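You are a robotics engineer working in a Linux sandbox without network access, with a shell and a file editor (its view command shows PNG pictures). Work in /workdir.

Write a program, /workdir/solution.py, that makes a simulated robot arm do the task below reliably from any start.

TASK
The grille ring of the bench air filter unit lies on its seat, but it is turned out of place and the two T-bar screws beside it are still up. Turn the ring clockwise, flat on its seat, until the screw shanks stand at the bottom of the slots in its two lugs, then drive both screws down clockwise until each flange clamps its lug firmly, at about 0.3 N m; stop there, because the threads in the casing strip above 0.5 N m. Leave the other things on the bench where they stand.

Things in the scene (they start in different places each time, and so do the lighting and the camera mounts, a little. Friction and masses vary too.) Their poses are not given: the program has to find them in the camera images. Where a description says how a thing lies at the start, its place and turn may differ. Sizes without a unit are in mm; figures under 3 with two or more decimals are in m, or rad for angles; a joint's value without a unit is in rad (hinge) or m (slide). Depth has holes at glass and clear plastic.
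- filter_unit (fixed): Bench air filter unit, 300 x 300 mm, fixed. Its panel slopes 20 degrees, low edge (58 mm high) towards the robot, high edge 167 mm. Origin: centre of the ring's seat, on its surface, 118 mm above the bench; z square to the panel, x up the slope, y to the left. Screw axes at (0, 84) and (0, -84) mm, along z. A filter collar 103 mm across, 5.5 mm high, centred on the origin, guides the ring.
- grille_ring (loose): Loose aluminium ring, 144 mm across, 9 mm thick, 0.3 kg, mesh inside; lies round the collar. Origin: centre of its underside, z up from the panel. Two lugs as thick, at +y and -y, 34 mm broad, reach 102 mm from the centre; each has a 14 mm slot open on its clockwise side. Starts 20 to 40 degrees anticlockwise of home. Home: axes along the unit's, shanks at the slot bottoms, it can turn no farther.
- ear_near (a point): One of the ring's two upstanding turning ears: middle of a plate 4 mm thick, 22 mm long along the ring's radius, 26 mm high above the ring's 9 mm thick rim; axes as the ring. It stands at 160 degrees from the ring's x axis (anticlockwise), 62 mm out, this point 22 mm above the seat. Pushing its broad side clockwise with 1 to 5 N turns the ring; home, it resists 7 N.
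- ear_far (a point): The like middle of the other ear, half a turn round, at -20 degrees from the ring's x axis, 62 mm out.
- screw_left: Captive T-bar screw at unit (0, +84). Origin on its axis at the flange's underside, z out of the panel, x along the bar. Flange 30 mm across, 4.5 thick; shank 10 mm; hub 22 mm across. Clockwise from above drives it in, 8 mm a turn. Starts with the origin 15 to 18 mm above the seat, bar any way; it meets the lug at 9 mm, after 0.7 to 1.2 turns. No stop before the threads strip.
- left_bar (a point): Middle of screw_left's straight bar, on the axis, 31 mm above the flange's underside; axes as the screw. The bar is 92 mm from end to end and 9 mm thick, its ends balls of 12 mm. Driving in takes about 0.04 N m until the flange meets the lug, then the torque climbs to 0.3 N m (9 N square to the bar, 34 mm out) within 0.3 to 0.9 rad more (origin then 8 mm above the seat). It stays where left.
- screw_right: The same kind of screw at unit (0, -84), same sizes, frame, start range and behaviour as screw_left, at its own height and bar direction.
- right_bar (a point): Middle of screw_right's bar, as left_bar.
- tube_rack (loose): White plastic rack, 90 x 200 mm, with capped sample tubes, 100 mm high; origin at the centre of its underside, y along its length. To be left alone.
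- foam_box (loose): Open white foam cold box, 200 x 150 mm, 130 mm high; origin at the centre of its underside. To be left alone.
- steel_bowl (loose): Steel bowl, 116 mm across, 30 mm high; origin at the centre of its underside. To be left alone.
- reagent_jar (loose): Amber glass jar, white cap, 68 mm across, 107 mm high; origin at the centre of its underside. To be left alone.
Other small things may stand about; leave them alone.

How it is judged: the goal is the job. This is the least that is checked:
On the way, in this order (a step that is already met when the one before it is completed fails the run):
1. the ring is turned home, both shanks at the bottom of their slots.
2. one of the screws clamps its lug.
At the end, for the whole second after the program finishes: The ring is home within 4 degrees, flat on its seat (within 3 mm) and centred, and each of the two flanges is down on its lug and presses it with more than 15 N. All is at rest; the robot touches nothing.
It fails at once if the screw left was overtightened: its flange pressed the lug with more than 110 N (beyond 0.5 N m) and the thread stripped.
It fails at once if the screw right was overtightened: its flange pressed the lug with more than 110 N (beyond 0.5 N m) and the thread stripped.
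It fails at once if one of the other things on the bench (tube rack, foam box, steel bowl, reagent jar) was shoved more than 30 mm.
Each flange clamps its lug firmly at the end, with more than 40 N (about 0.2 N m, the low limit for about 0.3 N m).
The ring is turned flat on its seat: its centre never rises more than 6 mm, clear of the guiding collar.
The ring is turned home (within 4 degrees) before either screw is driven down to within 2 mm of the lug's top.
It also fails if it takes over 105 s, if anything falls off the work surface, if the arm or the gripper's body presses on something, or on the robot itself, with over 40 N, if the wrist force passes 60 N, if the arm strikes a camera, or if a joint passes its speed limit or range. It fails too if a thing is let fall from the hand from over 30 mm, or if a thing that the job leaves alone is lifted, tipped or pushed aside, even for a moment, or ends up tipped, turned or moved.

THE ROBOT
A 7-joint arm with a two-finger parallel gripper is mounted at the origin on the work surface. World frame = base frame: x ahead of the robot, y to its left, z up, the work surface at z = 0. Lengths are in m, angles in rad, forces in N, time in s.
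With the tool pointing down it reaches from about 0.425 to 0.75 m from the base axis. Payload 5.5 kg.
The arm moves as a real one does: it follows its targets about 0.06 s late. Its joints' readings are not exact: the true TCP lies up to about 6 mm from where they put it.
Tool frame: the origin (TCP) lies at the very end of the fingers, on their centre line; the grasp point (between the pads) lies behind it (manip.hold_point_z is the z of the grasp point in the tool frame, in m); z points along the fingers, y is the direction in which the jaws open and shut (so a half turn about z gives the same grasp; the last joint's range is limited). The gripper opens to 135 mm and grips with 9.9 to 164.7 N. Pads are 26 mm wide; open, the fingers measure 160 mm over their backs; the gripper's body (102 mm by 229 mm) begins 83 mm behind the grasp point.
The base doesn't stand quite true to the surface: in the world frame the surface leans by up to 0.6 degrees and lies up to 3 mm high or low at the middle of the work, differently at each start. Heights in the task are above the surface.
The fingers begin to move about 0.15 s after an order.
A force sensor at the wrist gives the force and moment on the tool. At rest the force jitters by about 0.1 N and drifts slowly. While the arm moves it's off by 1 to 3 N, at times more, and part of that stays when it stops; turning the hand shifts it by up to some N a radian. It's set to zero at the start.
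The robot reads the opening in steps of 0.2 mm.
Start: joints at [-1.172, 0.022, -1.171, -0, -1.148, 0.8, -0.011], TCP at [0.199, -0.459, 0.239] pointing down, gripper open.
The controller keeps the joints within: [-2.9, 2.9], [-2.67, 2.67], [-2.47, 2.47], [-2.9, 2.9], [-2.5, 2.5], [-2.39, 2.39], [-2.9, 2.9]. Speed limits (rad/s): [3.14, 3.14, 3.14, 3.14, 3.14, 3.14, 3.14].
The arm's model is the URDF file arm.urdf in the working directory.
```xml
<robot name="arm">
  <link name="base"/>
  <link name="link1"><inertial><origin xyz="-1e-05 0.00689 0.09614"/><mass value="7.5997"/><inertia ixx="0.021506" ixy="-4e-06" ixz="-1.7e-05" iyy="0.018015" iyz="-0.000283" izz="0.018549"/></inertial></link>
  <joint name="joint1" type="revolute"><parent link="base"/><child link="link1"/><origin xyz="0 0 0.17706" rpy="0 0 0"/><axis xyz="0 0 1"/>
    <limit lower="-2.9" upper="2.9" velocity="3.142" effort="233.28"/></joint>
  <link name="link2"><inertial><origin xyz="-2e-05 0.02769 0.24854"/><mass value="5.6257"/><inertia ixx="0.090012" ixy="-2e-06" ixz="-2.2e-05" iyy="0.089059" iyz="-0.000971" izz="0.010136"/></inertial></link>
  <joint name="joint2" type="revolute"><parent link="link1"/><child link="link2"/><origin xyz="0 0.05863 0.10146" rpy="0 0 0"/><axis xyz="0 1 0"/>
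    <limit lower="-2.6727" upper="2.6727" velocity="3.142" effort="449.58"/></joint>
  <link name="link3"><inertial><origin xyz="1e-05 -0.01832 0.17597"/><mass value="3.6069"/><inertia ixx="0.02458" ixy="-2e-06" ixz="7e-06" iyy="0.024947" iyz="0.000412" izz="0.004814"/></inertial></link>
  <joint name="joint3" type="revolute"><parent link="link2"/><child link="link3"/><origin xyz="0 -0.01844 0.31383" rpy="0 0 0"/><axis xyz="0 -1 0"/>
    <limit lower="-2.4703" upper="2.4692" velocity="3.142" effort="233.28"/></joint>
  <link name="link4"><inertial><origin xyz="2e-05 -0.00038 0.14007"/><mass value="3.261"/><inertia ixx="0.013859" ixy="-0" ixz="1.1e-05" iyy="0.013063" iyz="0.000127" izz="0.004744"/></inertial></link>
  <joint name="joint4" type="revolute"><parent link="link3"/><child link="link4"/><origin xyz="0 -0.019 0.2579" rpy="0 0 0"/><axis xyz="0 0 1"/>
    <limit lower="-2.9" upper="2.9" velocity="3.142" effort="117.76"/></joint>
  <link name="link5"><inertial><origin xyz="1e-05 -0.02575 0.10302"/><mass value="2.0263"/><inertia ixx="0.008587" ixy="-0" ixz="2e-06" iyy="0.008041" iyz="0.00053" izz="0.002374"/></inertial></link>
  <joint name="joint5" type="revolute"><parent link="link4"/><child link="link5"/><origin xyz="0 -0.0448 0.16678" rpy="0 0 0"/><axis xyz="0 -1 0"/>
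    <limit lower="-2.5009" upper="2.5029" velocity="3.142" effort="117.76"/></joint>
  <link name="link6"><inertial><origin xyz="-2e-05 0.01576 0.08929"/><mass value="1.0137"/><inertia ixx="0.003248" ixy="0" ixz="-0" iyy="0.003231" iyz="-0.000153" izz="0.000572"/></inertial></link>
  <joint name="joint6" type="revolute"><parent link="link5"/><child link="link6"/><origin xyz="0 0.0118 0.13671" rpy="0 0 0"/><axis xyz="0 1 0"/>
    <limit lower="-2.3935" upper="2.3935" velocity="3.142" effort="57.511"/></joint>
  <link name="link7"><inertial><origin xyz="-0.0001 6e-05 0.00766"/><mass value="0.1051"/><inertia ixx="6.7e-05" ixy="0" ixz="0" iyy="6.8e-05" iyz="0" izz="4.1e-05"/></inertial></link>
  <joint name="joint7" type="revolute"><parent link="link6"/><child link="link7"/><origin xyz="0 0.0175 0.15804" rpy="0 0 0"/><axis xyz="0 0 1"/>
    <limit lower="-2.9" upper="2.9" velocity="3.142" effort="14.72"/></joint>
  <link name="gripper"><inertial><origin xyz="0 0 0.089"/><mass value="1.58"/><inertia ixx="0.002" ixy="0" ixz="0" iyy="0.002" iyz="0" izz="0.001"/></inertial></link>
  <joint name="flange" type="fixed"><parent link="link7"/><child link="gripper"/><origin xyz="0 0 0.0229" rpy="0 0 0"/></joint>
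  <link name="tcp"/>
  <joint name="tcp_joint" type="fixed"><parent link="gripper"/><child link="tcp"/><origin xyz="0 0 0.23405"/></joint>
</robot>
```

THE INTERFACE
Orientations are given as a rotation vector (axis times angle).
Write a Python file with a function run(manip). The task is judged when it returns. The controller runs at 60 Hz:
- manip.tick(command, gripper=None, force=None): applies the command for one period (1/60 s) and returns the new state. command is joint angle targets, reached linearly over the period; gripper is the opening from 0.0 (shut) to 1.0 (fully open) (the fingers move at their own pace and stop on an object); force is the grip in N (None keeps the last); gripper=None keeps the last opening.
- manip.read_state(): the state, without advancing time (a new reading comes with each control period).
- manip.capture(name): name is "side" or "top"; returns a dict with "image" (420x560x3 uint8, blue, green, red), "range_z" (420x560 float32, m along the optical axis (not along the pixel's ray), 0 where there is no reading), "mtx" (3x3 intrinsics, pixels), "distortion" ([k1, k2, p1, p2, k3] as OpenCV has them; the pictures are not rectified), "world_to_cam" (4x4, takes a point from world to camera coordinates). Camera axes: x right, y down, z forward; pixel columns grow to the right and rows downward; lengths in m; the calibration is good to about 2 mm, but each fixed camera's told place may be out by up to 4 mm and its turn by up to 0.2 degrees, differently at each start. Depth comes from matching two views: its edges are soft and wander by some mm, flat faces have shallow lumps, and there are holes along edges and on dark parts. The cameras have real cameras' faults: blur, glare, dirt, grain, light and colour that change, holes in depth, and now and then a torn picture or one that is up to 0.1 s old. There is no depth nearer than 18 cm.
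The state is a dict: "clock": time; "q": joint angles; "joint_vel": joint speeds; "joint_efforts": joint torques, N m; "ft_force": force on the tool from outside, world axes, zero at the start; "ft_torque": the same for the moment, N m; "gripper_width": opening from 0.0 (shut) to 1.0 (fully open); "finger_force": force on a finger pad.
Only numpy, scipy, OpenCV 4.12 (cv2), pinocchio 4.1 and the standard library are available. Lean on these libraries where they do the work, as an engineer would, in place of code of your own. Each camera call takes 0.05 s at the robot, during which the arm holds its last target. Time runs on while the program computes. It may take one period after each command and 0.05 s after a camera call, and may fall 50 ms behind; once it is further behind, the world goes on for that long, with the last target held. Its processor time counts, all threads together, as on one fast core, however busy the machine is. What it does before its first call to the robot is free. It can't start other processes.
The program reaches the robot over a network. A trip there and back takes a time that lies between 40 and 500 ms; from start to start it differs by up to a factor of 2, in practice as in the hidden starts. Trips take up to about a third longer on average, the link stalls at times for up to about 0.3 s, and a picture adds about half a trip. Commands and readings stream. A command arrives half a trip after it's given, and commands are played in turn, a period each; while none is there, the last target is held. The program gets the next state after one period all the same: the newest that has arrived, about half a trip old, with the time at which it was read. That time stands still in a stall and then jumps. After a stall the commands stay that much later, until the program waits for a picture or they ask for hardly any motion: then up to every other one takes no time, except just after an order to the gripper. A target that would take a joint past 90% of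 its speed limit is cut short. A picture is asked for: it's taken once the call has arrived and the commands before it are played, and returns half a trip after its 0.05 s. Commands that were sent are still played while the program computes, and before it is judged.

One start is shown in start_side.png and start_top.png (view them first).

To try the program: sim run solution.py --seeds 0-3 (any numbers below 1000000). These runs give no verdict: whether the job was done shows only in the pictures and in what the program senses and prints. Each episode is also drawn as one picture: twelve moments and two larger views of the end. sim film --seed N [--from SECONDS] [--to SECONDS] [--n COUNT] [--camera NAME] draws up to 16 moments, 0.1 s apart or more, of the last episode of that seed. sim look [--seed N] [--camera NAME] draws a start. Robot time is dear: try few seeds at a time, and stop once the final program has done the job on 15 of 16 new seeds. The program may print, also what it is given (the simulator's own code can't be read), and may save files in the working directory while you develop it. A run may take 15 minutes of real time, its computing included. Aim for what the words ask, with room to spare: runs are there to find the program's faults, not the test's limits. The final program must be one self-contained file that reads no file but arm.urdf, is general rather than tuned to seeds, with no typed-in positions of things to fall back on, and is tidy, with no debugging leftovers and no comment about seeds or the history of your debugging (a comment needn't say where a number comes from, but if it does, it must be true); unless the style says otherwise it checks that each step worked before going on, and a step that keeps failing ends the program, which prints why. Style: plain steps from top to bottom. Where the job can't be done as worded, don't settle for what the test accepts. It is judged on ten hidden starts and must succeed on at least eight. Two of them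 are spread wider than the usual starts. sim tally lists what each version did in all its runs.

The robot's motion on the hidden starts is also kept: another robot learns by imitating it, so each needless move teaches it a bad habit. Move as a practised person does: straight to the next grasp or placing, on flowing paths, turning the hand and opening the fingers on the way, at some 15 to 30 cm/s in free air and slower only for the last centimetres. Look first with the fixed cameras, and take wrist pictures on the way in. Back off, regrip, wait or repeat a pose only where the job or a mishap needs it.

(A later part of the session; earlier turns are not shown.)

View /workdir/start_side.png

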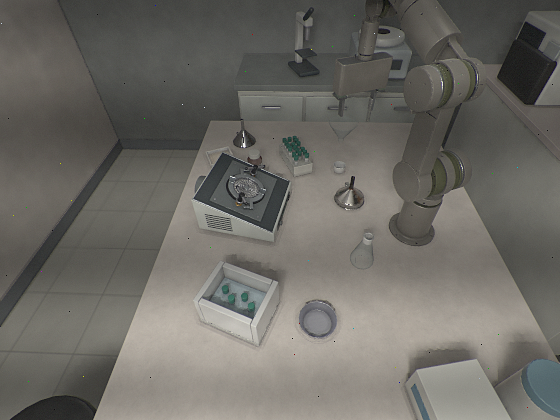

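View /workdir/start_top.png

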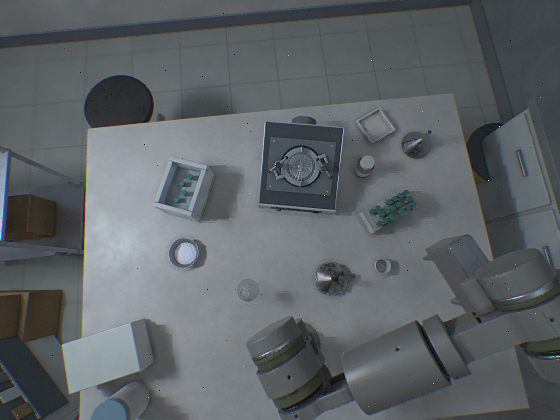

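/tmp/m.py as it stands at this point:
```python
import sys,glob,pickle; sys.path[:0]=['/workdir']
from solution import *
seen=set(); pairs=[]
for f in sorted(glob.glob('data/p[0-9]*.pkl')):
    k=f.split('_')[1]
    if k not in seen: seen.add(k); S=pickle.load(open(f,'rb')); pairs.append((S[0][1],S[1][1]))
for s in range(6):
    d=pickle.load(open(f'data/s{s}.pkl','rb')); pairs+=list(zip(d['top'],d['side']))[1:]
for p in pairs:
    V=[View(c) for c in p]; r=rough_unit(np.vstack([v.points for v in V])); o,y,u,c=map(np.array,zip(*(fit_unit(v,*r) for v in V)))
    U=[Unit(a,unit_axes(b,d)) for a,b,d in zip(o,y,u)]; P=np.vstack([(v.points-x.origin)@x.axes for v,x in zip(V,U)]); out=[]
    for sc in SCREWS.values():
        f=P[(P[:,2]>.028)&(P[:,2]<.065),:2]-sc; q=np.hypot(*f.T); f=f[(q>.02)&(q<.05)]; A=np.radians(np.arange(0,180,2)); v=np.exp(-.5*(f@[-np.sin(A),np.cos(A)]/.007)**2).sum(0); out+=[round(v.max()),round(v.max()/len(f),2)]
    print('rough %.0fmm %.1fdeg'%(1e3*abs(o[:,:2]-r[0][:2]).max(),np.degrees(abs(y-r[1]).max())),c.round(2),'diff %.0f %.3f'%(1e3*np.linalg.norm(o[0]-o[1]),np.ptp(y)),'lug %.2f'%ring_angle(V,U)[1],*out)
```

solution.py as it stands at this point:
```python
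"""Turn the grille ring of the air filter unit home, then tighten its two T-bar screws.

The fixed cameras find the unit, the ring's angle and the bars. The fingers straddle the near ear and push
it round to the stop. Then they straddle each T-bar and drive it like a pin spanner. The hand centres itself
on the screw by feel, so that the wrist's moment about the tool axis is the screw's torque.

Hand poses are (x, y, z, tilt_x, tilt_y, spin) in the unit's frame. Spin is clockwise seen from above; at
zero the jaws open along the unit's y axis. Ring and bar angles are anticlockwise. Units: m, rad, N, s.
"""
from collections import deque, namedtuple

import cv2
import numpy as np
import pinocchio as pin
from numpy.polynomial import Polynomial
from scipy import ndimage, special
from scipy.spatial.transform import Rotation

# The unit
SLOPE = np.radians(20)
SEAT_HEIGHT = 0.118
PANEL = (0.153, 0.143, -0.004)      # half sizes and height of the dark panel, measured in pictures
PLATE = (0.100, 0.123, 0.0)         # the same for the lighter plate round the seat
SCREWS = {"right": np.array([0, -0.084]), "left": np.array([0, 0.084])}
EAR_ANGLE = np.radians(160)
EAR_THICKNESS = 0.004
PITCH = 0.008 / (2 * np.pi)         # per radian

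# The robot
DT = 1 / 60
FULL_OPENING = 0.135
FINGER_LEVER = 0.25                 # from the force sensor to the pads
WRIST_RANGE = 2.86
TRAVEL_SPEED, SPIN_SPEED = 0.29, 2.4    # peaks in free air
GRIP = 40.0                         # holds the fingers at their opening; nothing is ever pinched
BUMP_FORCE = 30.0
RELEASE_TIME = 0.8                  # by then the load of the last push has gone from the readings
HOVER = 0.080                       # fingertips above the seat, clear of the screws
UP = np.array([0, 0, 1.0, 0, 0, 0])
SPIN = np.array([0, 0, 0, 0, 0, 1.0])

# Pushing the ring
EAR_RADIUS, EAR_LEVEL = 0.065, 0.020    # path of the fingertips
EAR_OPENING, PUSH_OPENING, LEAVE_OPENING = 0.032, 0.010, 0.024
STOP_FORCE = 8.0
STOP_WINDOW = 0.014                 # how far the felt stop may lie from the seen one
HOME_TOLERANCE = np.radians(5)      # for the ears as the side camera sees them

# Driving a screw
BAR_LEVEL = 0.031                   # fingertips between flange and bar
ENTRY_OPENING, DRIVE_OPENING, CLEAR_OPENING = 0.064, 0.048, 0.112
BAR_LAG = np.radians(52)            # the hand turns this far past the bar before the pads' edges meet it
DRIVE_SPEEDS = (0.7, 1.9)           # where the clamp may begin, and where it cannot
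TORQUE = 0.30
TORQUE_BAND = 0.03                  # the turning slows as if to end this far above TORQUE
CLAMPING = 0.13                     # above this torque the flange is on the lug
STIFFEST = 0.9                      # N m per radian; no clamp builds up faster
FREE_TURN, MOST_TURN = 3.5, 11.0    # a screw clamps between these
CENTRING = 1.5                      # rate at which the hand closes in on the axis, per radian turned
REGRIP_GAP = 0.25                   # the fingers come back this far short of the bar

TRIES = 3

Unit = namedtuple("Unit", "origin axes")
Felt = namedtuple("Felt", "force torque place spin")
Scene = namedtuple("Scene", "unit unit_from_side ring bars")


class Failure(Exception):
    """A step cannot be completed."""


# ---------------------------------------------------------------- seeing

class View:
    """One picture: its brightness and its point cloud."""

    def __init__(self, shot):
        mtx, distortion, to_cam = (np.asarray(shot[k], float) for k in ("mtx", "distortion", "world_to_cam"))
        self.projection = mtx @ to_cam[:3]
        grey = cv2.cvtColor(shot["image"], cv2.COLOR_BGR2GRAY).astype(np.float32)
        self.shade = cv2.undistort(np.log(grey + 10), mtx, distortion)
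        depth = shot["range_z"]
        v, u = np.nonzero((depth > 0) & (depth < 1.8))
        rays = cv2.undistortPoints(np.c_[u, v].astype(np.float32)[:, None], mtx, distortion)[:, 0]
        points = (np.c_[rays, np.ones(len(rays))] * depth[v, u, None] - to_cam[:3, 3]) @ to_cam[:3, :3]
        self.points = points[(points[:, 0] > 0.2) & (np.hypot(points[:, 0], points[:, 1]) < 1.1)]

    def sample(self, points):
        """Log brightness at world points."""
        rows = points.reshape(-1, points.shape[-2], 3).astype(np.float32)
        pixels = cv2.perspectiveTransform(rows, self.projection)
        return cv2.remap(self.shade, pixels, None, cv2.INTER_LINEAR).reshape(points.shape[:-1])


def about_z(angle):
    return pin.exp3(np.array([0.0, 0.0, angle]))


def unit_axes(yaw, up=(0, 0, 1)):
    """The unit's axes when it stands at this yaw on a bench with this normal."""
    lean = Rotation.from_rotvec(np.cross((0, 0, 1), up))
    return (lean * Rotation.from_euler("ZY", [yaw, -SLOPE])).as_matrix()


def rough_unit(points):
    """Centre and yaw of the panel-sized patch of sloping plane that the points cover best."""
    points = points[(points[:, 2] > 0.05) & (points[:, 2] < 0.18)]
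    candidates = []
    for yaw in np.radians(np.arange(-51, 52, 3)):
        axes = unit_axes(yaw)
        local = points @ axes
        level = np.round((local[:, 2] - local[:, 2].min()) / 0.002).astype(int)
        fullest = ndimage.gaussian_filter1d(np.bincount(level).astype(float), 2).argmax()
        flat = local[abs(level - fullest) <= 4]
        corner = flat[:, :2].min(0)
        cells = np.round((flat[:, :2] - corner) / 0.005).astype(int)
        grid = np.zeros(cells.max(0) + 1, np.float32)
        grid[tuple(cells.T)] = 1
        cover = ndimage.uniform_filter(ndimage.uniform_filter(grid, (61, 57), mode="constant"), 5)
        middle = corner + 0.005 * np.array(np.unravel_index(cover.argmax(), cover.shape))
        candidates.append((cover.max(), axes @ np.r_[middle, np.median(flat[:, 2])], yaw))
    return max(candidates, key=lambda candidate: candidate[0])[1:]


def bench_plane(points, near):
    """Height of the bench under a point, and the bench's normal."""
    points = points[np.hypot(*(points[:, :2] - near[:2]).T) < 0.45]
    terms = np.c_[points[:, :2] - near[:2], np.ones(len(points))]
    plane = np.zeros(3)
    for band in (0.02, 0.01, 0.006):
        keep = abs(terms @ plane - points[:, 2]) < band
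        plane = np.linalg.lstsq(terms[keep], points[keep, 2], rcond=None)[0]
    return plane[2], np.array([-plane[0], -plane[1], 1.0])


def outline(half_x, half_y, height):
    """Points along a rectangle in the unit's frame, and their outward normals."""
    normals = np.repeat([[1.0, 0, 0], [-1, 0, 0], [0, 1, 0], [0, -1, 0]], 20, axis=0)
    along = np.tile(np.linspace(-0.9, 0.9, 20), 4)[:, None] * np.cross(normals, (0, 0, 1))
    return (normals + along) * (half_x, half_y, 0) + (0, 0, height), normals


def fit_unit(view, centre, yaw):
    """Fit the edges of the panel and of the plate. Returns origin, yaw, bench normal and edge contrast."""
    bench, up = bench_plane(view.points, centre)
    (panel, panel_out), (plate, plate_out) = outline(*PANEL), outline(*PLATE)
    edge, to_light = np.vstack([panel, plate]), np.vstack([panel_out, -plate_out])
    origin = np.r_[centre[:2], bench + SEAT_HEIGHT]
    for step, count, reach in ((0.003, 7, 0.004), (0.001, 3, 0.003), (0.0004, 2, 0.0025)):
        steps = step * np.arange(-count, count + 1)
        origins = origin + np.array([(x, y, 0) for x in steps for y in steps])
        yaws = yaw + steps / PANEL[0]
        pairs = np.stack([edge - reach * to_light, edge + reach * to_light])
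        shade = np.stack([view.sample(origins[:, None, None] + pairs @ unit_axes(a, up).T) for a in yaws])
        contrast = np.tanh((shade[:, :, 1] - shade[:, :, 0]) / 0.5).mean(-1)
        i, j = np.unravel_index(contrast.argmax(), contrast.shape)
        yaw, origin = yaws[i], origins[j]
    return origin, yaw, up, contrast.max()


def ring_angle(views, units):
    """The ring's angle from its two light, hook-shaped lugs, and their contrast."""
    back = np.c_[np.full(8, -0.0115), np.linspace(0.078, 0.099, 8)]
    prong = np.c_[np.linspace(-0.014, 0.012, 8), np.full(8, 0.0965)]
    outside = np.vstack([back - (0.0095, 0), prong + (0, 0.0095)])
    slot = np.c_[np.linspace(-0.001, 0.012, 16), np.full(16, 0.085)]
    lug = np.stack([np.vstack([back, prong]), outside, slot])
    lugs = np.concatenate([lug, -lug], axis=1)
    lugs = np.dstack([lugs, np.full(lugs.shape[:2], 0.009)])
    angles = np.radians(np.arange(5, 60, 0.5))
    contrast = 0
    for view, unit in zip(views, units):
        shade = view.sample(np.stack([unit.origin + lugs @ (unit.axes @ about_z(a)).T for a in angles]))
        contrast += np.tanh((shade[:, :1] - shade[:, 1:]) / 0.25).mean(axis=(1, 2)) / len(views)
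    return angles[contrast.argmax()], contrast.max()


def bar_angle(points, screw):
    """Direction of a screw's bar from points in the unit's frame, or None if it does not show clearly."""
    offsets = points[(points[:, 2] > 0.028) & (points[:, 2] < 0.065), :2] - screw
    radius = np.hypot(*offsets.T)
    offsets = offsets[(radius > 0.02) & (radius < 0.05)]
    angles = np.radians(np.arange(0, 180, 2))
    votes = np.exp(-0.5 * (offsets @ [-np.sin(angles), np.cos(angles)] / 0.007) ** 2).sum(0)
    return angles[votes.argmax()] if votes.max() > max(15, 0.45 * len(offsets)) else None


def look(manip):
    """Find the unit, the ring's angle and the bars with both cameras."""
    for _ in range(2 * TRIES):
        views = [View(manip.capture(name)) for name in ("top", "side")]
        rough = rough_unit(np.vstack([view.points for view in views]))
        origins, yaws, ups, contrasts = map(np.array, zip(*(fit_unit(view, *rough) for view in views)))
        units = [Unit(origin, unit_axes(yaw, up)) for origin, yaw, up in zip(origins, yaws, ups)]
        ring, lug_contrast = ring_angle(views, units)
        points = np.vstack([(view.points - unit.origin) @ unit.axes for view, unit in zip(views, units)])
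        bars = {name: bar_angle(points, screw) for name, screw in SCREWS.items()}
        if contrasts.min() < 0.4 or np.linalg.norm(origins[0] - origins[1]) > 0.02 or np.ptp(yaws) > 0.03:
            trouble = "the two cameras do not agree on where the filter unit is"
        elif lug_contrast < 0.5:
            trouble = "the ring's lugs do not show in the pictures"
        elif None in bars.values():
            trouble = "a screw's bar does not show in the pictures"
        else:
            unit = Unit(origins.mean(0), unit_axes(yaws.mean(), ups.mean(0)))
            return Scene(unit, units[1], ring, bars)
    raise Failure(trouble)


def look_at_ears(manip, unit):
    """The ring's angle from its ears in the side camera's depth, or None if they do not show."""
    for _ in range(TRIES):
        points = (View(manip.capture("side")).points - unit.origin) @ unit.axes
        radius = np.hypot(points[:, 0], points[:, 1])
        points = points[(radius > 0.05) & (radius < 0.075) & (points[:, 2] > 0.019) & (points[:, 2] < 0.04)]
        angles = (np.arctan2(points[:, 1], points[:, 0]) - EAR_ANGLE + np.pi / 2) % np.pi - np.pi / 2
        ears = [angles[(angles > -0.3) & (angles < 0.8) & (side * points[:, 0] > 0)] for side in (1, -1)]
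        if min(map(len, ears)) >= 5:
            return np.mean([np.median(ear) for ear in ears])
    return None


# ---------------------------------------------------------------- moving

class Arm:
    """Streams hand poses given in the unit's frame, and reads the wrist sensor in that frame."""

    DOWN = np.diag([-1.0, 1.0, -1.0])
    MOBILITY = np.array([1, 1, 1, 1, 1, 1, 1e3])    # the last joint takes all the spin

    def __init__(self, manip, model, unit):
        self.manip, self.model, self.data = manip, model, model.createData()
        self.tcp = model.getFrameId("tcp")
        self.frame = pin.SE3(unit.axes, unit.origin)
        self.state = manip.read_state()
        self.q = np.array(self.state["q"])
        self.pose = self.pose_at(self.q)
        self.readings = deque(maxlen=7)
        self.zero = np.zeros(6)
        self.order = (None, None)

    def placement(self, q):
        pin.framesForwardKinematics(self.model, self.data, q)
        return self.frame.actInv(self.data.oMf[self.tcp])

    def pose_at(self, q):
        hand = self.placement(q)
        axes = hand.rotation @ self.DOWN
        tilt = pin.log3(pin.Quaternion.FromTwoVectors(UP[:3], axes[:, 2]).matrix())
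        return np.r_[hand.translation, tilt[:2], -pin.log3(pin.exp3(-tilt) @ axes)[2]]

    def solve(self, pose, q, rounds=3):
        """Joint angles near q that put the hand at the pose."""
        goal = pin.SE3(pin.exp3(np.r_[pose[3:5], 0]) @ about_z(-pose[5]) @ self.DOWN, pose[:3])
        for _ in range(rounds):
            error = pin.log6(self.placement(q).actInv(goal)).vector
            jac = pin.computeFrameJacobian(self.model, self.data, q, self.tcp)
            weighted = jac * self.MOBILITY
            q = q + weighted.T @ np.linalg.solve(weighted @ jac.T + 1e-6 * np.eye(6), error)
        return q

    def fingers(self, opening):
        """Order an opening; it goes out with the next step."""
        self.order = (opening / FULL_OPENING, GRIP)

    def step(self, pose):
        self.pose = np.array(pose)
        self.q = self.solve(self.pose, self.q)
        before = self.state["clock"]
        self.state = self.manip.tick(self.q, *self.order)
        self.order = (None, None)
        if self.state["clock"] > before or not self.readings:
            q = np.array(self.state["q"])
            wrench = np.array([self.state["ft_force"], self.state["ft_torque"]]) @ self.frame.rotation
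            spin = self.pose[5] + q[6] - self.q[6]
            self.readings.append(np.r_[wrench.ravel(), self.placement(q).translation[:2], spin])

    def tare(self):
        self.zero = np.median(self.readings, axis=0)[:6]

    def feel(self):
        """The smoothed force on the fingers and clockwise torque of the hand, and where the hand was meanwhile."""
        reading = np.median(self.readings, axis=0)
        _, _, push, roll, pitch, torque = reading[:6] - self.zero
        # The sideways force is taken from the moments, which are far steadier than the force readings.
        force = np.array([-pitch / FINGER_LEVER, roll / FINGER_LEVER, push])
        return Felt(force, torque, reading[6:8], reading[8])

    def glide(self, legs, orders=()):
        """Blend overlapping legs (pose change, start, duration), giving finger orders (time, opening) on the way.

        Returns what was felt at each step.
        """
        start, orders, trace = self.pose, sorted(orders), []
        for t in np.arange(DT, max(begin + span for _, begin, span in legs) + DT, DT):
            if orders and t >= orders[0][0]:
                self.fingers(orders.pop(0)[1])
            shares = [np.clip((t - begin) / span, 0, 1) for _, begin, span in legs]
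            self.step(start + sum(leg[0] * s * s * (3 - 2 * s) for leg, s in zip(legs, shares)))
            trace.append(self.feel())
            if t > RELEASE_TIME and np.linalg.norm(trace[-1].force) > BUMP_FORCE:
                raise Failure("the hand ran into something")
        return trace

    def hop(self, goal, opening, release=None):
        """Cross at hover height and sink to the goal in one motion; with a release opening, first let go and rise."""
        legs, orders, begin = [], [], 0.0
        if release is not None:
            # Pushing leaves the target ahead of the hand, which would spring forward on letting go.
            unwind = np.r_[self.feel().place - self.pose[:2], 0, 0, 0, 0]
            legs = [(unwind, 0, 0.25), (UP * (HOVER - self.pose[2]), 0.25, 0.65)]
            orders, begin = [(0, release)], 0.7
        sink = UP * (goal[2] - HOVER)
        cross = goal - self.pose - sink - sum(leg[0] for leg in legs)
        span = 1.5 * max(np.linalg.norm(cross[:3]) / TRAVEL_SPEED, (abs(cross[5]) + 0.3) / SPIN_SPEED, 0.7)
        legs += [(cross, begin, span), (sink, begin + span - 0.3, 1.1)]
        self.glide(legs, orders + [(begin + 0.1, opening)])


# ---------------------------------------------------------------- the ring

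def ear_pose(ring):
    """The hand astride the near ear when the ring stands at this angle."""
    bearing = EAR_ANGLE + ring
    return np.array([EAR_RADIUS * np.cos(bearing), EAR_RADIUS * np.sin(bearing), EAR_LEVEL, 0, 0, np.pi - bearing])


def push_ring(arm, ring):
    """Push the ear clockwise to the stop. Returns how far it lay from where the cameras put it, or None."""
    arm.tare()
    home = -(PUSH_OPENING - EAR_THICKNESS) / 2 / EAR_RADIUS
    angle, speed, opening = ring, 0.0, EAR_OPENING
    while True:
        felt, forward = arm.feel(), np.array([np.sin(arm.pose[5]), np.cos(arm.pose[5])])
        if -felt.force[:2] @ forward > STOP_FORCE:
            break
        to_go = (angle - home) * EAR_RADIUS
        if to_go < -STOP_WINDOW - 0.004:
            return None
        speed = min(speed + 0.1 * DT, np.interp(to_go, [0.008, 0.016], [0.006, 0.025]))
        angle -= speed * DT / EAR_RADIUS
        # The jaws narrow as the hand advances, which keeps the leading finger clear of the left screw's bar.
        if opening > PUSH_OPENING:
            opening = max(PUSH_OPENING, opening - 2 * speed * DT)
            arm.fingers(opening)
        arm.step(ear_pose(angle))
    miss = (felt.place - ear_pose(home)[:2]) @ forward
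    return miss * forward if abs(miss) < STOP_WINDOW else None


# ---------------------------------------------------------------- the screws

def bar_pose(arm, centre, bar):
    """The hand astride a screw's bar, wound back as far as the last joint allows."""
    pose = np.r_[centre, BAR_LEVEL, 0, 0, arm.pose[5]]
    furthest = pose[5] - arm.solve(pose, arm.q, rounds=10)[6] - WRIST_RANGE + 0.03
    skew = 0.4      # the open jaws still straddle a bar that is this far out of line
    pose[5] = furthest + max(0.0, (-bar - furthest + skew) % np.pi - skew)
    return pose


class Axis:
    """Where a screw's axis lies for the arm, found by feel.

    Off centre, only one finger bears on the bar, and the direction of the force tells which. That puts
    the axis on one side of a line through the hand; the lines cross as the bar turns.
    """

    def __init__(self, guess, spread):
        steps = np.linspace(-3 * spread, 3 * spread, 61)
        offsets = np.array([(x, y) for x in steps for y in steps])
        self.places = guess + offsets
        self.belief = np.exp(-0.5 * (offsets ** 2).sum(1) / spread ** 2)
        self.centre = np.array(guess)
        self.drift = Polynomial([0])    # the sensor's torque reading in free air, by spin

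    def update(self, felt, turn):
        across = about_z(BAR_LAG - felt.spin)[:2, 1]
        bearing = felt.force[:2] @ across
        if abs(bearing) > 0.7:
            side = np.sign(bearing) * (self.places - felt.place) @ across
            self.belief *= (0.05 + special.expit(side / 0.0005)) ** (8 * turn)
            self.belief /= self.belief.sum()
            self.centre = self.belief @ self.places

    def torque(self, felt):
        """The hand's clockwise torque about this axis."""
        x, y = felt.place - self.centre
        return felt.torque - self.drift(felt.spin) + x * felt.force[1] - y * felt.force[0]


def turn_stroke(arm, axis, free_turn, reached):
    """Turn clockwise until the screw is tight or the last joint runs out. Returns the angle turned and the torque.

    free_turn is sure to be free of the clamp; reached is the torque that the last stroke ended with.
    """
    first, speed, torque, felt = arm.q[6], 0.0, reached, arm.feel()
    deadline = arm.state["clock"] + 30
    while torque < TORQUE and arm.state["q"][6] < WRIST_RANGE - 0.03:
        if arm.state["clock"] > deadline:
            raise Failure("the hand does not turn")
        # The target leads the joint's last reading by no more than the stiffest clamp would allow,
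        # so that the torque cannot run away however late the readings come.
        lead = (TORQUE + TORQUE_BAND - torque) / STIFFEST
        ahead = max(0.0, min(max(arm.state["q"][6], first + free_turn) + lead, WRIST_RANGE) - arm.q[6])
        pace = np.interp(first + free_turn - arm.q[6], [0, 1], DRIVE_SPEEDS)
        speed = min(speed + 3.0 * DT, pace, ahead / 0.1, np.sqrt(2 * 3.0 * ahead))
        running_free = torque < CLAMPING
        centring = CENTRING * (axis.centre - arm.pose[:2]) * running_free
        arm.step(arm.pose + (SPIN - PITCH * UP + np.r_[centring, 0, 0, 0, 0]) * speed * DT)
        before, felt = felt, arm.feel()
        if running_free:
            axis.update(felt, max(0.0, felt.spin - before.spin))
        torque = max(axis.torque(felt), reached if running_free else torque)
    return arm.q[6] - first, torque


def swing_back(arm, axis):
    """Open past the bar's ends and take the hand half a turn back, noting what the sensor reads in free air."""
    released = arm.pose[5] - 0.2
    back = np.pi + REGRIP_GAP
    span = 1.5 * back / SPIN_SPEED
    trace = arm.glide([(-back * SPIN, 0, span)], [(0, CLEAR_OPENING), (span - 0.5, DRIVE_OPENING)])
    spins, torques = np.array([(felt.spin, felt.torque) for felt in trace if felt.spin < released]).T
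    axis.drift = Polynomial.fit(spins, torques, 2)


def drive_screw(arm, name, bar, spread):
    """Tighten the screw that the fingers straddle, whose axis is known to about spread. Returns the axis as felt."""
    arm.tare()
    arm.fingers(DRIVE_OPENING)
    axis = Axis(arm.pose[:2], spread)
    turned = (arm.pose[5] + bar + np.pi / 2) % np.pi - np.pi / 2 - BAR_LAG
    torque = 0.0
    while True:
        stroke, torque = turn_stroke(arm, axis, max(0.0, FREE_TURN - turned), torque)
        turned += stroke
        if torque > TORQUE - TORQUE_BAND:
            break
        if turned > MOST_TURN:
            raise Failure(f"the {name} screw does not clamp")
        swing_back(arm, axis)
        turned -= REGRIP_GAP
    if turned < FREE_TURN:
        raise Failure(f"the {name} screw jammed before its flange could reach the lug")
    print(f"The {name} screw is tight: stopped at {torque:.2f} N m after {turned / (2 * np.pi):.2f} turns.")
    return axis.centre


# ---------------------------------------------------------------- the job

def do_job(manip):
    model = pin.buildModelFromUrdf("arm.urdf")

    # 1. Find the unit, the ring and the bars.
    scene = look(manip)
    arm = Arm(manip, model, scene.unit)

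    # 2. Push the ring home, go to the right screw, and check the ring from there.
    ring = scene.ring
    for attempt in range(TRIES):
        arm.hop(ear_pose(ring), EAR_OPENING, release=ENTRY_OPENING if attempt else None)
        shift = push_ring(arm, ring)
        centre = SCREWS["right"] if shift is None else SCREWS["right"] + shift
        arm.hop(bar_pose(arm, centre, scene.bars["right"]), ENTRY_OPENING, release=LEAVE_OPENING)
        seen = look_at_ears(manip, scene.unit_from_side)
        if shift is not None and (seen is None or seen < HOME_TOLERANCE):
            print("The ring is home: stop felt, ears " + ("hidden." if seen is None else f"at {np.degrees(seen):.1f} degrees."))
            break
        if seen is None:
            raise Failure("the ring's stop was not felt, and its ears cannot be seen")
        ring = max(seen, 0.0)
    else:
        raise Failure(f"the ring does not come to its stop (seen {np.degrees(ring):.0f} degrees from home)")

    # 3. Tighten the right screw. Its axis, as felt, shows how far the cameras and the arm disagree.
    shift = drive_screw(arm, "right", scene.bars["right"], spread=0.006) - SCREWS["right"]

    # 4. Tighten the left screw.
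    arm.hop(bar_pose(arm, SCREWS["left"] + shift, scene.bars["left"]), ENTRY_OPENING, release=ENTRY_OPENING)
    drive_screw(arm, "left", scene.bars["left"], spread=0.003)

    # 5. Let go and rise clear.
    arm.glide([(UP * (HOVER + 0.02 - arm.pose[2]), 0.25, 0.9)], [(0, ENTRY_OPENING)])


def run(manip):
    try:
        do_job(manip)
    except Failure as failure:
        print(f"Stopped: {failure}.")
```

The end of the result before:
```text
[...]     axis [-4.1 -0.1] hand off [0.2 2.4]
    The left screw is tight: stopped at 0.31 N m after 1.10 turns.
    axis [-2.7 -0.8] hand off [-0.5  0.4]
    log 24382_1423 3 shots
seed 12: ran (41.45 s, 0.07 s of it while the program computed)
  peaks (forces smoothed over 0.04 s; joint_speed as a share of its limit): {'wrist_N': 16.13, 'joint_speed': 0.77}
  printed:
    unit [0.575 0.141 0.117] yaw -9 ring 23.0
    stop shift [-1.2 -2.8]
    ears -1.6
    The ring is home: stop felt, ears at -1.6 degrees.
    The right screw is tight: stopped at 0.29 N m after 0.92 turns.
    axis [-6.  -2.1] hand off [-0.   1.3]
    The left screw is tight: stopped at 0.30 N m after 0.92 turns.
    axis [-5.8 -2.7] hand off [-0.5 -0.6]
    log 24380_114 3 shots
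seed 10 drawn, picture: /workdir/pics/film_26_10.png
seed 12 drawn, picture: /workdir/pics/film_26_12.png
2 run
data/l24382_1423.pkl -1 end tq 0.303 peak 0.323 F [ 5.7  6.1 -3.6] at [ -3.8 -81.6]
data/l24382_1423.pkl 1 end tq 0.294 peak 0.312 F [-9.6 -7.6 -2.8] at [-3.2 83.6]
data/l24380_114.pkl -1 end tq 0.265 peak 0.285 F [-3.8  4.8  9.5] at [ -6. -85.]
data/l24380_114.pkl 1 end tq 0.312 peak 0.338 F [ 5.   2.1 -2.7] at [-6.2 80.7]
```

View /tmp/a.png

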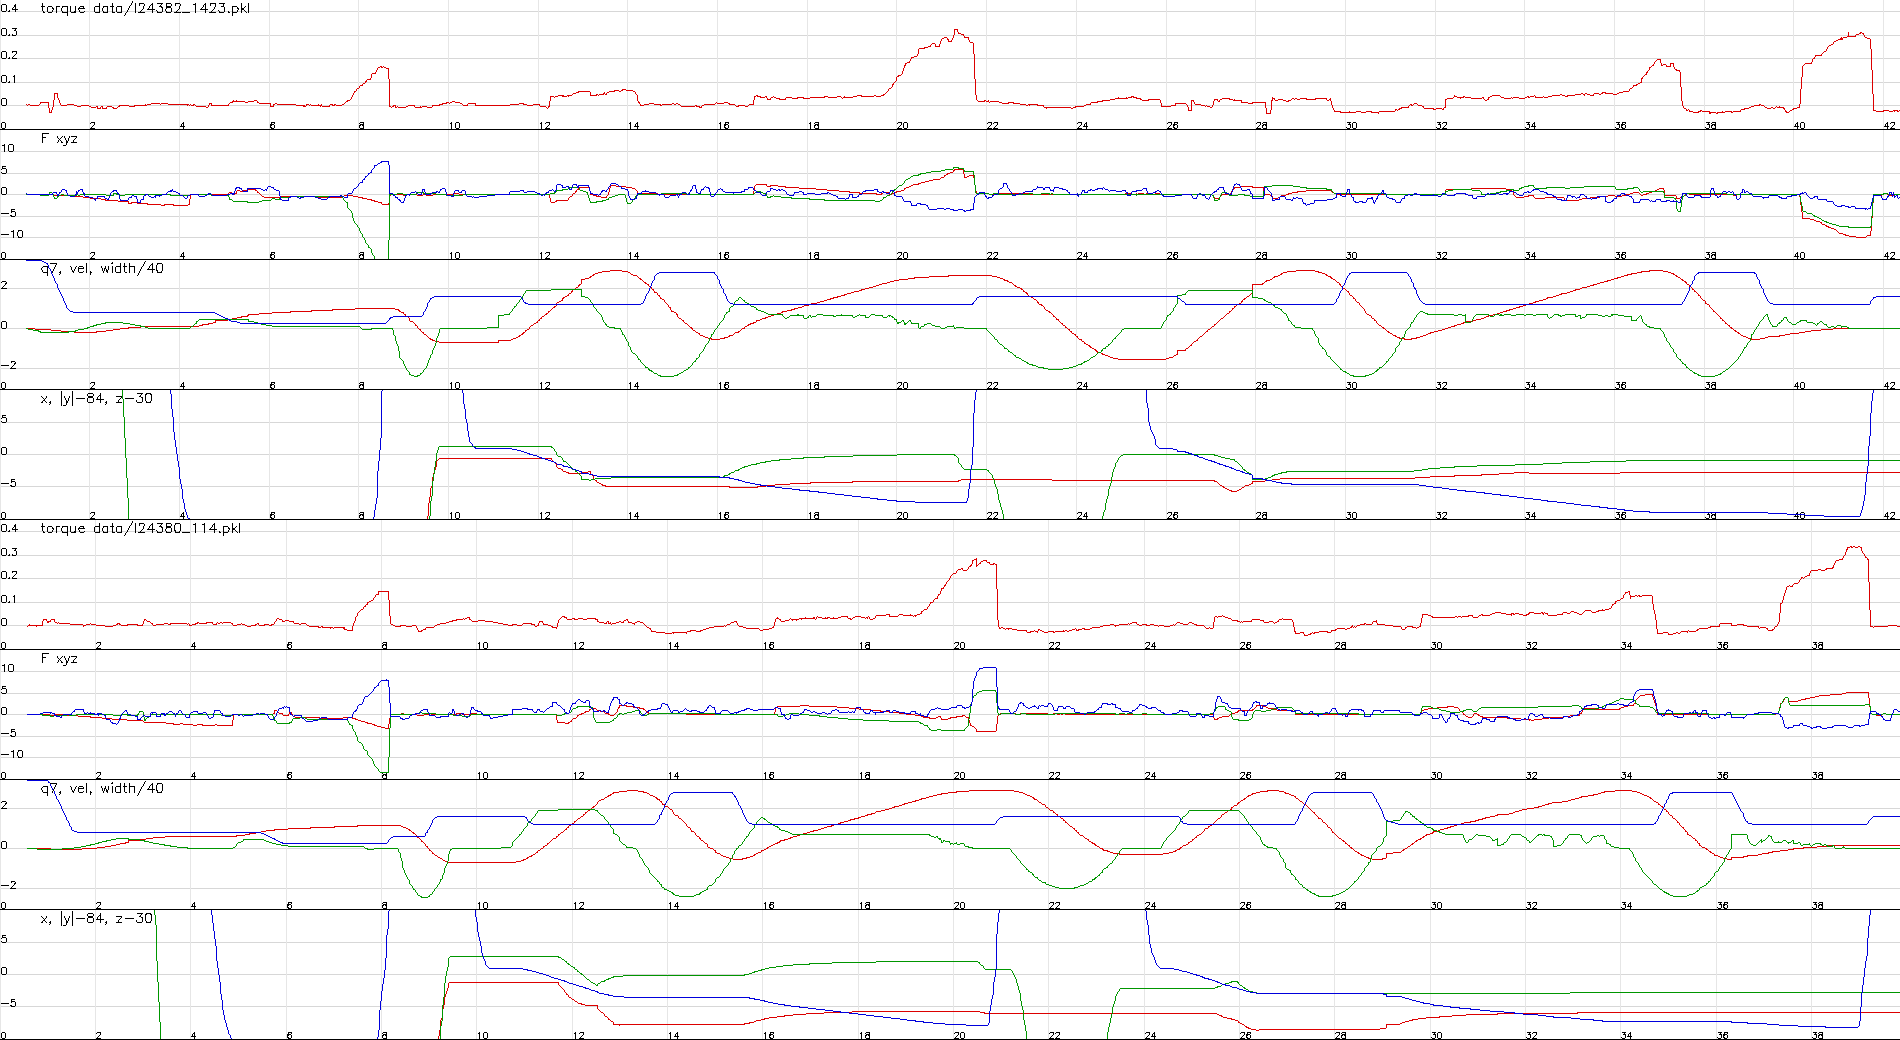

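```bash
cd /workdir; python3 - <<'E'
s=open('solution.py').read()
def rep(a,b):
    global s
    assert s.count(a)==1,a
    s=s.replace(a,b)
rep("yaws = yaw + steps / PANEL[0]","yaws = yaw + steps / PLATE[0]")
rep("0.45 * len(offsets)","0.4 * len(offsets)")
rep('''            print("The ring is home: stop felt, ears " + ("hidden." if seen is None else f"at {np.degrees(seen):.1f} degrees."))
''','''            ears = "hidden" if seen is None else f"seen at {np.degrees(seen):.1f} degrees"
            print(f"The ring is home: stop felt, ears {ears}.")
''')
rep('''    """Push the ear clockwise to the stop. Returns how far it lay from where the cameras put it, or None."""''','''    """Push the ear clockwise to the stop. Returns the stop's offset from where the cameras put it; None if not felt there."""'''.replace("stop. Returns","stop.\n\n    Returns").replace('there."""','there.\n    """'))
rep('''    arm.hop(bar_pose(arm, SCREWS["left"] + shift, scene.bars["left"]), ENTRY_OPENING, release=ENTRY_OPENING)''','''    arm.hop(bar_pose(arm, SCREWS["left"] + shift, scene.bars["left"]), ENTRY_OPENING, release=ENTRY_OPENING)''')
open('solution.py','w').write(s)
E
python3 /tmp/m.py | awk '{print $4,$5,$6,$7,$8,$9,$10}' | paste - - -; awk 'length>120' solution.py; sed -n '1,62p;185,440p' solution.py
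```

```bash
cd /workdir; sim run solution.py --seeds 100-107
```

```text
[0.56 0.65] diff 10 0.002 lug 0.86	[0.69 0.7 ] diff 8 0.000 lug	[0.69 0.71] diff 7 0.006 lug 0.90
[0.66 0.71] diff 2 0.002 lug 0.95	[0.72 0.7 ] diff 8 0.004 lug	[0.6 0.7] diff 2 0.000 lug 0.85
[0.72 0.74] diff 6 0.004 lug 0.88	[0.74 0.72] diff 6 0.002 lug 0.95	[0.59 0.71] diff 9 0.008 lug 0.90
[0.71 0.69] diff 3 0.000 lug 0.86	[0.69 0.6 ] diff 8 0.002 lug	[0.71 0.73] diff 9 0.000 lug 0.91
[0.7 0.73] diff 6 0.004 lug 0.98	[0.69 0.7 ] diff 7 0.004 lug	[0.69 0.7 ] diff 7 0.000 lug
[0.56 0.65] diff 10 0.002 lug 0.86	[0.56 0.65] diff 10 0.002 lug 0.86	[0.73 0.7 ] diff 7 0.004 lug
[0.73 0.7 ] diff 7 0.006 lug	[0.69 0.71] diff 7 0.006 lug 0.90	[0.7 0.71] diff 7 0.004 lug 0.89
[0.66 0.72] diff 2 0.004 lug 0.94	[0.66 0.71] diff 2 0.006 lug 0.95	[0.6 0.7] diff 2 0.000 lug 0.85
[0.61 0.7 ] diff 2 0.002 lug		
"""Turn the grille ring of the air filter unit home, then tighten its two T-bar screws.

The fixed cameras find the unit, the ring's angle and the bars. The fingers straddle the near ear and push
it round to the stop. Then they straddle each T-bar and drive it like a pin spanner. The hand centres itself
on the screw by feel, so that the wrist's moment about the tool axis is the screw's torque.

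Hand poses are (x, y, z, tilt_x, tilt_y, spin) in the unit's frame. Spin is clockwise seen from above; at
zero the jaws open along the unit's y axis. Ring and bar angles are anticlockwise. Units: m, rad, N, s.
"""
from collections import deque, namedtuple

import cv2
import numpy as np
import pinocchio as pin
from numpy.polynomial import Polynomial
from scipy import ndimage, special
from scipy.spatial.transform import Rotation

# The unit
SLOPE = np.radians(20)
SEAT_HEIGHT = 0.118
PANEL = (0.153, 0.143, -0.004)      # half sizes and height of the dark panel, measured in pictures
PLATE = (0.100, 0.123, 0.0)         # the same for the lighter plate round the seat
SCREWS = {"right": np.array([0, -0.084]), "left": np.array([0, 0.084])}
EAR_ANGLE = np.radians(160)
EAR_THICKNESS = 0.004
PITCH = 0.008 / (2 * np.pi)         # per radian

# The robot
DT = 1 / 60
FULL_OPENING = 0.135
FINGER_LEVER = 0.25                 # from the force sensor to the pads
WRIST_RANGE = 2.86
TRAVEL_SPEED, SPIN_SPEED = 0.29, 2.4    # peaks in free air
GRIP = 40.0                         # holds the fingers at their opening; nothing is ever pinched
BUMP_FORCE = 30.0
RELEASE_TIME = 0.8                  # by then the load of the last push has gone from the readings
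HOVER = 0.080                       # fingertips above the seat, clear of the screws
UP = np.array([0, 0, 1.0, 0, 0, 0])
SPIN = np.array([0, 0, 0, 0, 0, 1.0])

# Pushing the ring
EAR_RADIUS, EAR_LEVEL = 0.065, 0.020    # path of the fingertips
EAR_OPENING, PUSH_OPENING, LEAVE_OPENING = 0.032, 0.010, 0.024
STOP_FORCE = 8.0
STOP_WINDOW = 0.014                 # how far the felt stop may lie from the seen one
HOME_TOLERANCE = np.radians(5)      # for the ears as the side camera sees them

# Driving a screw
BAR_LEVEL = 0.031                   # fingertips between flange and bar
ENTRY_OPENING, DRIVE_OPENING, CLEAR_OPENING = 0.064, 0.048, 0.112
BAR_LAG = np.radians(52)            # the hand turns this far past the bar before the pads' edges meet it
DRIVE_SPEEDS = (0.7, 1.9)           # where the clamp may begin, and where it cannot
TORQUE = 0.30
TORQUE_BAND = 0.03                  # the turning slows as if to end this far above TORQUE
CLAMPING = 0.13                     # above this torque the flange is on the lug
STIFFEST = 0.9                      # N m per radian; no clamp builds up faster
FREE_TURN, MOST_TURN = 3.5, 11.0    # a screw clamps between these
CENTRING = 1.5                      # rate at which the hand closes in on the axis, per radian turned
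REGRIP_GAP = 0.25                   # the fingers come back this far short of the bar

TRIES = 3
    votes = np.exp(-0.5 * (offsets @ [-np.sin(angles), np.cos(angles)] / 0.007) ** 2).sum(0)
    return angles[votes.argmax()] if votes.max() > max(15, 0.4 * len(offsets)) else None


def look(manip):
    """Find the unit, the ring's angle and the bars with both cameras."""
    for _ in range(2 * TRIES):
        views = [View(manip.capture(name)) for name in ("top", "side")]
        rough = rough_unit(np.vstack([view.points for view in views]))
        origins, yaws, ups, contrasts = map(np.array, zip(*(fit_unit(view, *rough) for view in views)))
        units = [Unit(origin, unit_axes(yaw, up)) for origin, yaw, up in zip(origins, yaws, ups)]
        ring, lug_contrast = ring_angle(views, units)
        points = np.vstack([(view.points - unit.origin) @ unit.axes for view, unit in zip(views, units)])
        bars = {name: bar_angle(points, screw) for name, screw in SCREWS.items()}
        if contrasts.min() < 0.4 or np.linalg.norm(origins[0] - origins[1]) > 0.02 or np.ptp(yaws) > 0.03:
            trouble = "the two cameras do not agree on where the filter unit is"
        elif lug_contrast < 0.5:
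            trouble = "the ring's lugs do not show in the pictures"
        elif None in bars.values():
            trouble = "a screw's bar does not show in the pictures"
        else:
            unit = Unit(origins.mean(0), unit_axes(yaws.mean(), ups.mean(0)))
            return Scene(unit, units[1], ring, bars)
    raise Failure(trouble)


def look_at_ears(manip, unit):
    """The ring's angle from its ears in the side camera's depth, or None if they do not show."""
    for _ in range(TRIES):
        points = (View(manip.capture("side")).points - unit.origin) @ unit.axes
        radius = np.hypot(points[:, 0], points[:, 1])
        points = points[(radius > 0.05) & (radius < 0.075) & (points[:, 2] > 0.019) & (points[:, 2] < 0.04)]
        angles = (np.arctan2(points[:, 1], points[:, 0]) - EAR_ANGLE + np.pi / 2) % np.pi - np.pi / 2
        ears = [angles[(angles > -0.3) & (angles < 0.8) & (side * points[:, 0] > 0)] for side in (1, -1)]
        if min(map(len, ears)) >= 5:
            return np.mean([np.median(ear) for ear in ears])
    return None


# ---------------------------------------------------------------- moving

class Arm:
    """Streams hand poses given in the unit's frame, and reads the wrist sensor in that frame."""

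    DOWN = np.diag([-1.0, 1.0, -1.0])
    MOBILITY = np.array([1, 1, 1, 1, 1, 1, 1e3])    # the last joint takes all the spin

    def __init__(self, manip, model, unit):
        self.manip, self.model, self.data = manip, model, model.createData()
        self.tcp = model.getFrameId("tcp")
        self.frame = pin.SE3(unit.axes, unit.origin)
        self.state = manip.read_state()
        self.q = np.array(self.state["q"])
        self.pose = self.pose_at(self.q)
        self.readings = deque(maxlen=7)
        self.zero = np.zeros(6)
        self.order = (None, None)

    def placement(self, q):
        pin.framesForwardKinematics(self.model, self.data, q)
        return self.frame.actInv(self.data.oMf[self.tcp])

    def pose_at(self, q):
        hand = self.placement(q)
        axes = hand.rotation @ self.DOWN
        tilt = pin.log3(pin.Quaternion.FromTwoVectors(UP[:3], axes[:, 2]).matrix())
        return np.r_[hand.translation, tilt[:2], -pin.log3(pin.exp3(-tilt) @ axes)[2]]

    def solve(self, pose, q, rounds=3):
        """Joint angles near q that put the hand at the pose."""
        goal = pin.SE3(pin.exp3(np.r_[pose[3:5], 0]) @ about_z(-pose[5]) @ self.DOWN, pose[:3])
        for _ in range(rounds):
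            error = pin.log6(self.placement(q).actInv(goal)).vector
            jac = pin.computeFrameJacobian(self.model, self.data, q, self.tcp)
            weighted = jac * self.MOBILITY
            q = q + weighted.T @ np.linalg.solve(weighted @ jac.T + 1e-6 * np.eye(6), error)
        return q

    def fingers(self, opening):
        """Order an opening; it goes out with the next step."""
        self.order = (opening / FULL_OPENING, GRIP)

    def step(self, pose):
        self.pose = np.array(pose)
        self.q = self.solve(self.pose, self.q)
        before = self.state["clock"]
        self.state = self.manip.tick(self.q, *self.order)
        self.order = (None, None)
        if self.state["clock"] > before or not self.readings:
            q = np.array(self.state["q"])
            wrench = np.array([self.state["ft_force"], self.state["ft_torque"]]) @ self.frame.rotation
            spin = self.pose[5] + q[6] - self.q[6]
            self.readings.append(np.r_[wrench.ravel(), self.placement(q).translation[:2], spin])

    def tare(self):
        self.zero = np.median(self.readings, axis=0)[:6]

    def feel(self):
        """The smoothed force on the fingers and clockwise torque of the hand, and where the hand was meanwhile."""
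        reading = np.median(self.readings, axis=0)
        _, _, push, roll, pitch, torque = reading[:6] - self.zero
        # The sideways force is taken from the moments, which are far steadier than the force readings.
        force = np.array([-pitch / FINGER_LEVER, roll / FINGER_LEVER, push])
        return Felt(force, torque, reading[6:8], reading[8])

    def glide(self, legs, orders=()):
        """Blend overlapping legs (pose change, start, duration), giving finger orders (time, opening) on the way.

        Returns what was felt at each step.
        """
        start, orders, trace = self.pose, sorted(orders), []
        for t in np.arange(DT, max(begin + span for _, begin, span in legs) + DT, DT):
            if orders and t >= orders[0][0]:
                self.fingers(orders.pop(0)[1])
            shares = [np.clip((t - begin) / span, 0, 1) for _, begin, span in legs]
            self.step(start + sum(leg[0] * s * s * (3 - 2 * s) for leg, s in zip(legs, shares)))
            trace.append(self.feel())
            if t > RELEASE_TIME and np.linalg.norm(trace[-1].force) > BUMP_FORCE:
                raise Failure("the hand ran into something")
        return trace

    def hop(self, goal, opening, release=None):
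        """Cross at hover height and sink to the goal in one motion; with a release opening, first let go and rise."""
        legs, orders, begin = [], [], 0.0
        if release is not None:
            # Pushing leaves the target ahead of the hand, which would spring forward on letting go.
            unwind = np.r_[self.feel().place - self.pose[:2], 0, 0, 0, 0]
            legs = [(unwind, 0, 0.25), (UP * (HOVER - self.pose[2]), 0.25, 0.65)]
            orders, begin = [(0, release)], 0.7
        sink = UP * (goal[2] - HOVER)
        cross = goal - self.pose - sink - sum(leg[0] for leg in legs)
        span = 1.5 * max(np.linalg.norm(cross[:3]) / TRAVEL_SPEED, (abs(cross[5]) + 0.3) / SPIN_SPEED, 0.7)
        legs += [(cross, begin, span), (sink, begin + span - 0.3, 1.1)]
        self.glide(legs, orders + [(begin + 0.1, opening)])


# ---------------------------------------------------------------- the ring

def ear_pose(ring):
    """The hand astride the near ear when the ring stands at this angle."""
    bearing = EAR_ANGLE + ring
    return np.array([EAR_RADIUS * np.cos(bearing), EAR_RADIUS * np.sin(bearing), EAR_LEVEL, 0, 0, np.pi - bearing])


def push_ring(arm, ring):
    """Push the ear clockwise to the stop.

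    Returns the stop's offset from where the cameras put it; None if not felt there.
    """
    arm.tare()
    home = -(PUSH_OPENING - EAR_THICKNESS) / 2 / EAR_RADIUS
    angle, speed, opening = ring, 0.0, EAR_OPENING
    while True:
        felt, forward = arm.feel(), np.array([np.sin(arm.pose[5]), np.cos(arm.pose[5])])
        if -felt.force[:2] @ forward > STOP_FORCE:
            break
        to_go = (angle - home) * EAR_RADIUS
        if to_go < -STOP_WINDOW - 0.004:
            return None
        speed = min(speed + 0.1 * DT, np.interp(to_go, [0.008, 0.016], [0.006, 0.025]))
        angle -= speed * DT / EAR_RADIUS
        # The jaws narrow as the hand advances, which keeps the leading finger clear of the left screw's bar.
        if opening > PUSH_OPENING:
            opening = max(PUSH_OPENING, opening - 2 * speed * DT)
            arm.fingers(opening)
        arm.step(ear_pose(angle))
    miss = (felt.place - ear_pose(home)[:2]) @ forward
    return miss * forward if abs(miss) < STOP_WINDOW else None


# ---------------------------------------------------------------- the screws

def bar_pose(arm, centre, bar):
    """The hand astride a screw's bar, wound back as far as the last joint allows."""
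    pose = np.r_[centre, BAR_LEVEL, 0, 0, arm.pose[5]]
    furthest = pose[5] - arm.solve(pose, arm.q, rounds=10)[6] - WRIST_RANGE + 0.03
    skew = 0.4      # the open jaws still straddle a bar that is this far out of line
    pose[5] = furthest + max(0.0, (-bar - furthest + skew) % np.pi - skew)
    return pose


class Axis:
    """Where a screw's axis lies for the arm, found by feel.

    Off centre, only one finger bears on the bar, and the direction of the force tells which. That puts
    the axis on one side of a line through the hand; the lines cross as the bar turns.
    """

    def __init__(self, guess, spread):
        steps = np.linspace(-3 * spread, 3 * spread, 61)
        offsets = np.array([(x, y) for x in steps for y in steps])
        self.places = guess + offsets
        self.belief = np.exp(-0.5 * (offsets ** 2).sum(1) / spread ** 2)
        self.centre = np.array(guess)
        self.drift = Polynomial([0])    # the sensor's torque reading in free air, by spin

    def update(self, felt, turn):
        across = about_z(BAR_LAG - felt.spin)[:2, 1]
        bearing = felt.force[:2] @ across
        if abs(bearing) > 0.7:
            side = np.sign(bearing) * (self.places - felt.place) @ across
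            self.belief *= (0.05 + special.expit(side / 0.0005)) ** (8 * turn)
            self.belief /= self.belief.sum()
            self.centre = self.belief @ self.places

    def torque(self, felt):
        """The hand's clockwise torque about this axis."""
        x, y = felt.place - self.centre
        return felt.torque - self.drift(felt.spin) + x * felt.force[1] - y * felt.force[0]


def turn_stroke(arm, axis, free_turn, reached):
    """Turn clockwise until the screw is tight or the last joint runs out. Returns the angle turned and the torque.

    free_turn is sure to be free of the clamp; reached is the torque that the last stroke ended with.
    """
    first, speed, torque, felt = arm.q[6], 0.0, reached, arm.feel()
    deadline = arm.state["clock"] + 30
    while torque < TORQUE and arm.state["q"][6] < WRIST_RANGE - 0.03:
        if arm.state["clock"] > deadline:
            raise Failure("the hand does not turn")
        # The target leads the joint's last reading by no more than the stiffest clamp would allow,
        # so that the torque cannot run away however late the readings come.
        lead = (TORQUE + TORQUE_BAND - torque) / STIFFEST
        ahead = max(0.0, min(max(arm.state["q"][6], first + free_turn) + lead, WRIST_RANGE) - arm.q[6])
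        pace = np.interp(first + free_turn - arm.q[6], [0, 1], DRIVE_SPEEDS)
        speed = min(speed + 3.0 * DT, pace, ahead / 0.1, np.sqrt(2 * 3.0 * ahead))
        running_free = torque < CLAMPING
        centring = CENTRING * (axis.centre - arm.pose[:2]) * running_free
        arm.step(arm.pose + (SPIN - PITCH * UP + np.r_[centring, 0, 0, 0, 0]) * speed * DT)
        before, felt = felt, arm.feel()
        if running_free:
            axis.update(felt, max(0.0, felt.spin - before.spin))
        torque = max(axis.torque(felt), reached if running_free else torque)
    return arm.q[6] - first, torque


def swing_back(arm, axis):
    """Open past the bar's ends and take the hand half a turn back, noting what the sensor reads in free air."""
    released = arm.pose[5] - 0.2
    back = np.pi + REGRIP_GAP
    span = 1.5 * back / SPIN_SPEED
    trace = arm.glide([(-back * SPIN, 0, span)], [(0, CLEAR_OPENING), (span - 0.5, DRIVE_OPENING)])
    spins, torques = np.array([(felt.spin, felt.torque) for felt in trace if felt.spin < released]).T
    axis.drift = Polynomial.fit(spins, torques, 2)


def drive_screw(arm, name, bar, spread):
    """Tighten the screw that the fingers straddle, whose axis is known to about spread. Returns the axis as felt."""
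    arm.tare()
    arm.fingers(DRIVE_OPENING)
    axis = Axis(arm.pose[:2], spread)
    turned = (arm.pose[5] + bar + np.pi / 2) % np.pi - np.pi / 2 - BAR_LAG
    torque = 0.0
    while True:
        stroke, torque = turn_stroke(arm, axis, max(0.0, FREE_TURN - turned), torque)
```

```text
seed 100: ran (42.37 s, 0.07 s of it while the program computed)
  peaks (forces smoothed over 0.04 s; joint_speed as a share of its limit): {'wrist_N': 14.9, 'joint_speed': 0.76}
  printed:
    The ring is home: stop felt, ears seen at 1.9 degrees.
    The right screw is tight: stopped at 0.30 N m after 1.19 turns.
    The left screw is tight: stopped at 0.30 N m after 1.00 turns.
seed 101: ran (40.85 s, 0.07 s of it while the program computed)
  peaks (forces smoothed over 0.04 s; joint_speed as a share of its limit): {'wrist_N': 17.77, 'joint_speed': 0.77}
  printed:
    The ring is home: stop felt, ears seen at -0.0 degrees.
    The right screw is tight: stopped at 0.30 N m after 1.18 turns.
    The left screw is tight: stopped at 0.30 N m after 0.88 turns.
seed 102: ran (43.56 s, 0.07 s of it while the program computed)
  peaks (forces smoothed over 0.04 s; joint_speed as a share of its limit): {'wrist_N': 18.65, 'joint_speed': 0.78}
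  printed:
    The ring is home: stop felt, ears seen at 0.2 degrees.
    The right screw is tight: stopped at 0.30 N m after 1.18 turns.
    The left screw is tight: stopped at 0.30 N m after 0.89 turns.
seed 103: ran (39.98 s, 0.07 s of it while the program computed)
  peaks (forces smoothed over 0.04 s; joint_speed as a share of its limit): {'wrist_N': 17.4, 'joint_speed': 0.76}
  printed:
    The ring is home: stop felt, ears seen at 0.2 degrees.
    The right screw is tight: stopped at 0.30 N m after 1.11 turns.
    The left screw is tight: stopped at 0.30 N m after 0.98 turns.
seed 104: ran (42.55 s, 0.07 s of it while the program computed)
  peaks (forces smoothed over 0.04 s; joint_speed as a share of its limit): {'wrist_N': 14.42, 'joint_speed': 0.76}
  printed:
    The ring is home: stop felt, ears seen at 0.0 degrees.
    The right screw is tight: stopped at 0.30 N m after 0.94 turns.
    The left screw is tight: stopped at 0.31 N m after 1.02 turns.
seed 105: ran (46.98 s, 0.07 s of it while the program computed)
  peaks (forces smoothed over 0.04 s; joint_speed as a share of its limit): {'wrist_N': 15.74, 'joint_speed': 0.76}
  printed:
    The ring is home: stop felt, ears seen at 1.1 degrees.
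    The right screw is tight: stopped at 0.30 N m after 1.15 turns.
    The left screw is tight: stopped at 0.31 N m after 1.03 turns.
seed 106: ran (43.31 s, 0.07 s of it while the program computed)
  peaks (forces smoothed over 0.04 s; joint_speed as a share of its limit): {'wrist_N': 18.15, 'joint_speed': 0.78}
  printed:
    The ring is home: stop felt, ears seen at 1.3 degrees.
    The right screw is tight: stopped at 0.30 N m after 1.23 turns.
    The left screw is tight: stopped at 0.30 N m after 1.12 turns.
seed 107: ran (44.62 s, 0.07 s of it while the program computed)
  peaks (forces smoothed over 0.04 s; joint_speed as a share of its limit): {'wrist_N': 21.08, 'joint_speed': 0.76}
  printed:
    The ring is home: stop felt, ears seen at -2.3 degrees.
    The right screw is tight: stopped at 0.31 N m after 0.95 turns.
    The left screw is tight: stopped at 0.31 N m after 1.20 turns.
seed 100 drawn, picture: /workdir/pics/film_34_100.png
seed 101 drawn, picture: /workdir/pics/film_34_101.png
seed 102 drawn, picture: /workdir/pics/film_34_102.png
seed 103 drawn, picture: /workdir/pics/film_34_103.png
seed 104 drawn, picture: /workdir/pics/film_34_104.png
seed 105 drawn, picture: /workdir/pics/film_34_105.png
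seed 106 drawn, picture: /workdir/pics/film_34_106.png
seed 107 drawn, picture: /workdir/pics/film_34_107.png
8 run
```

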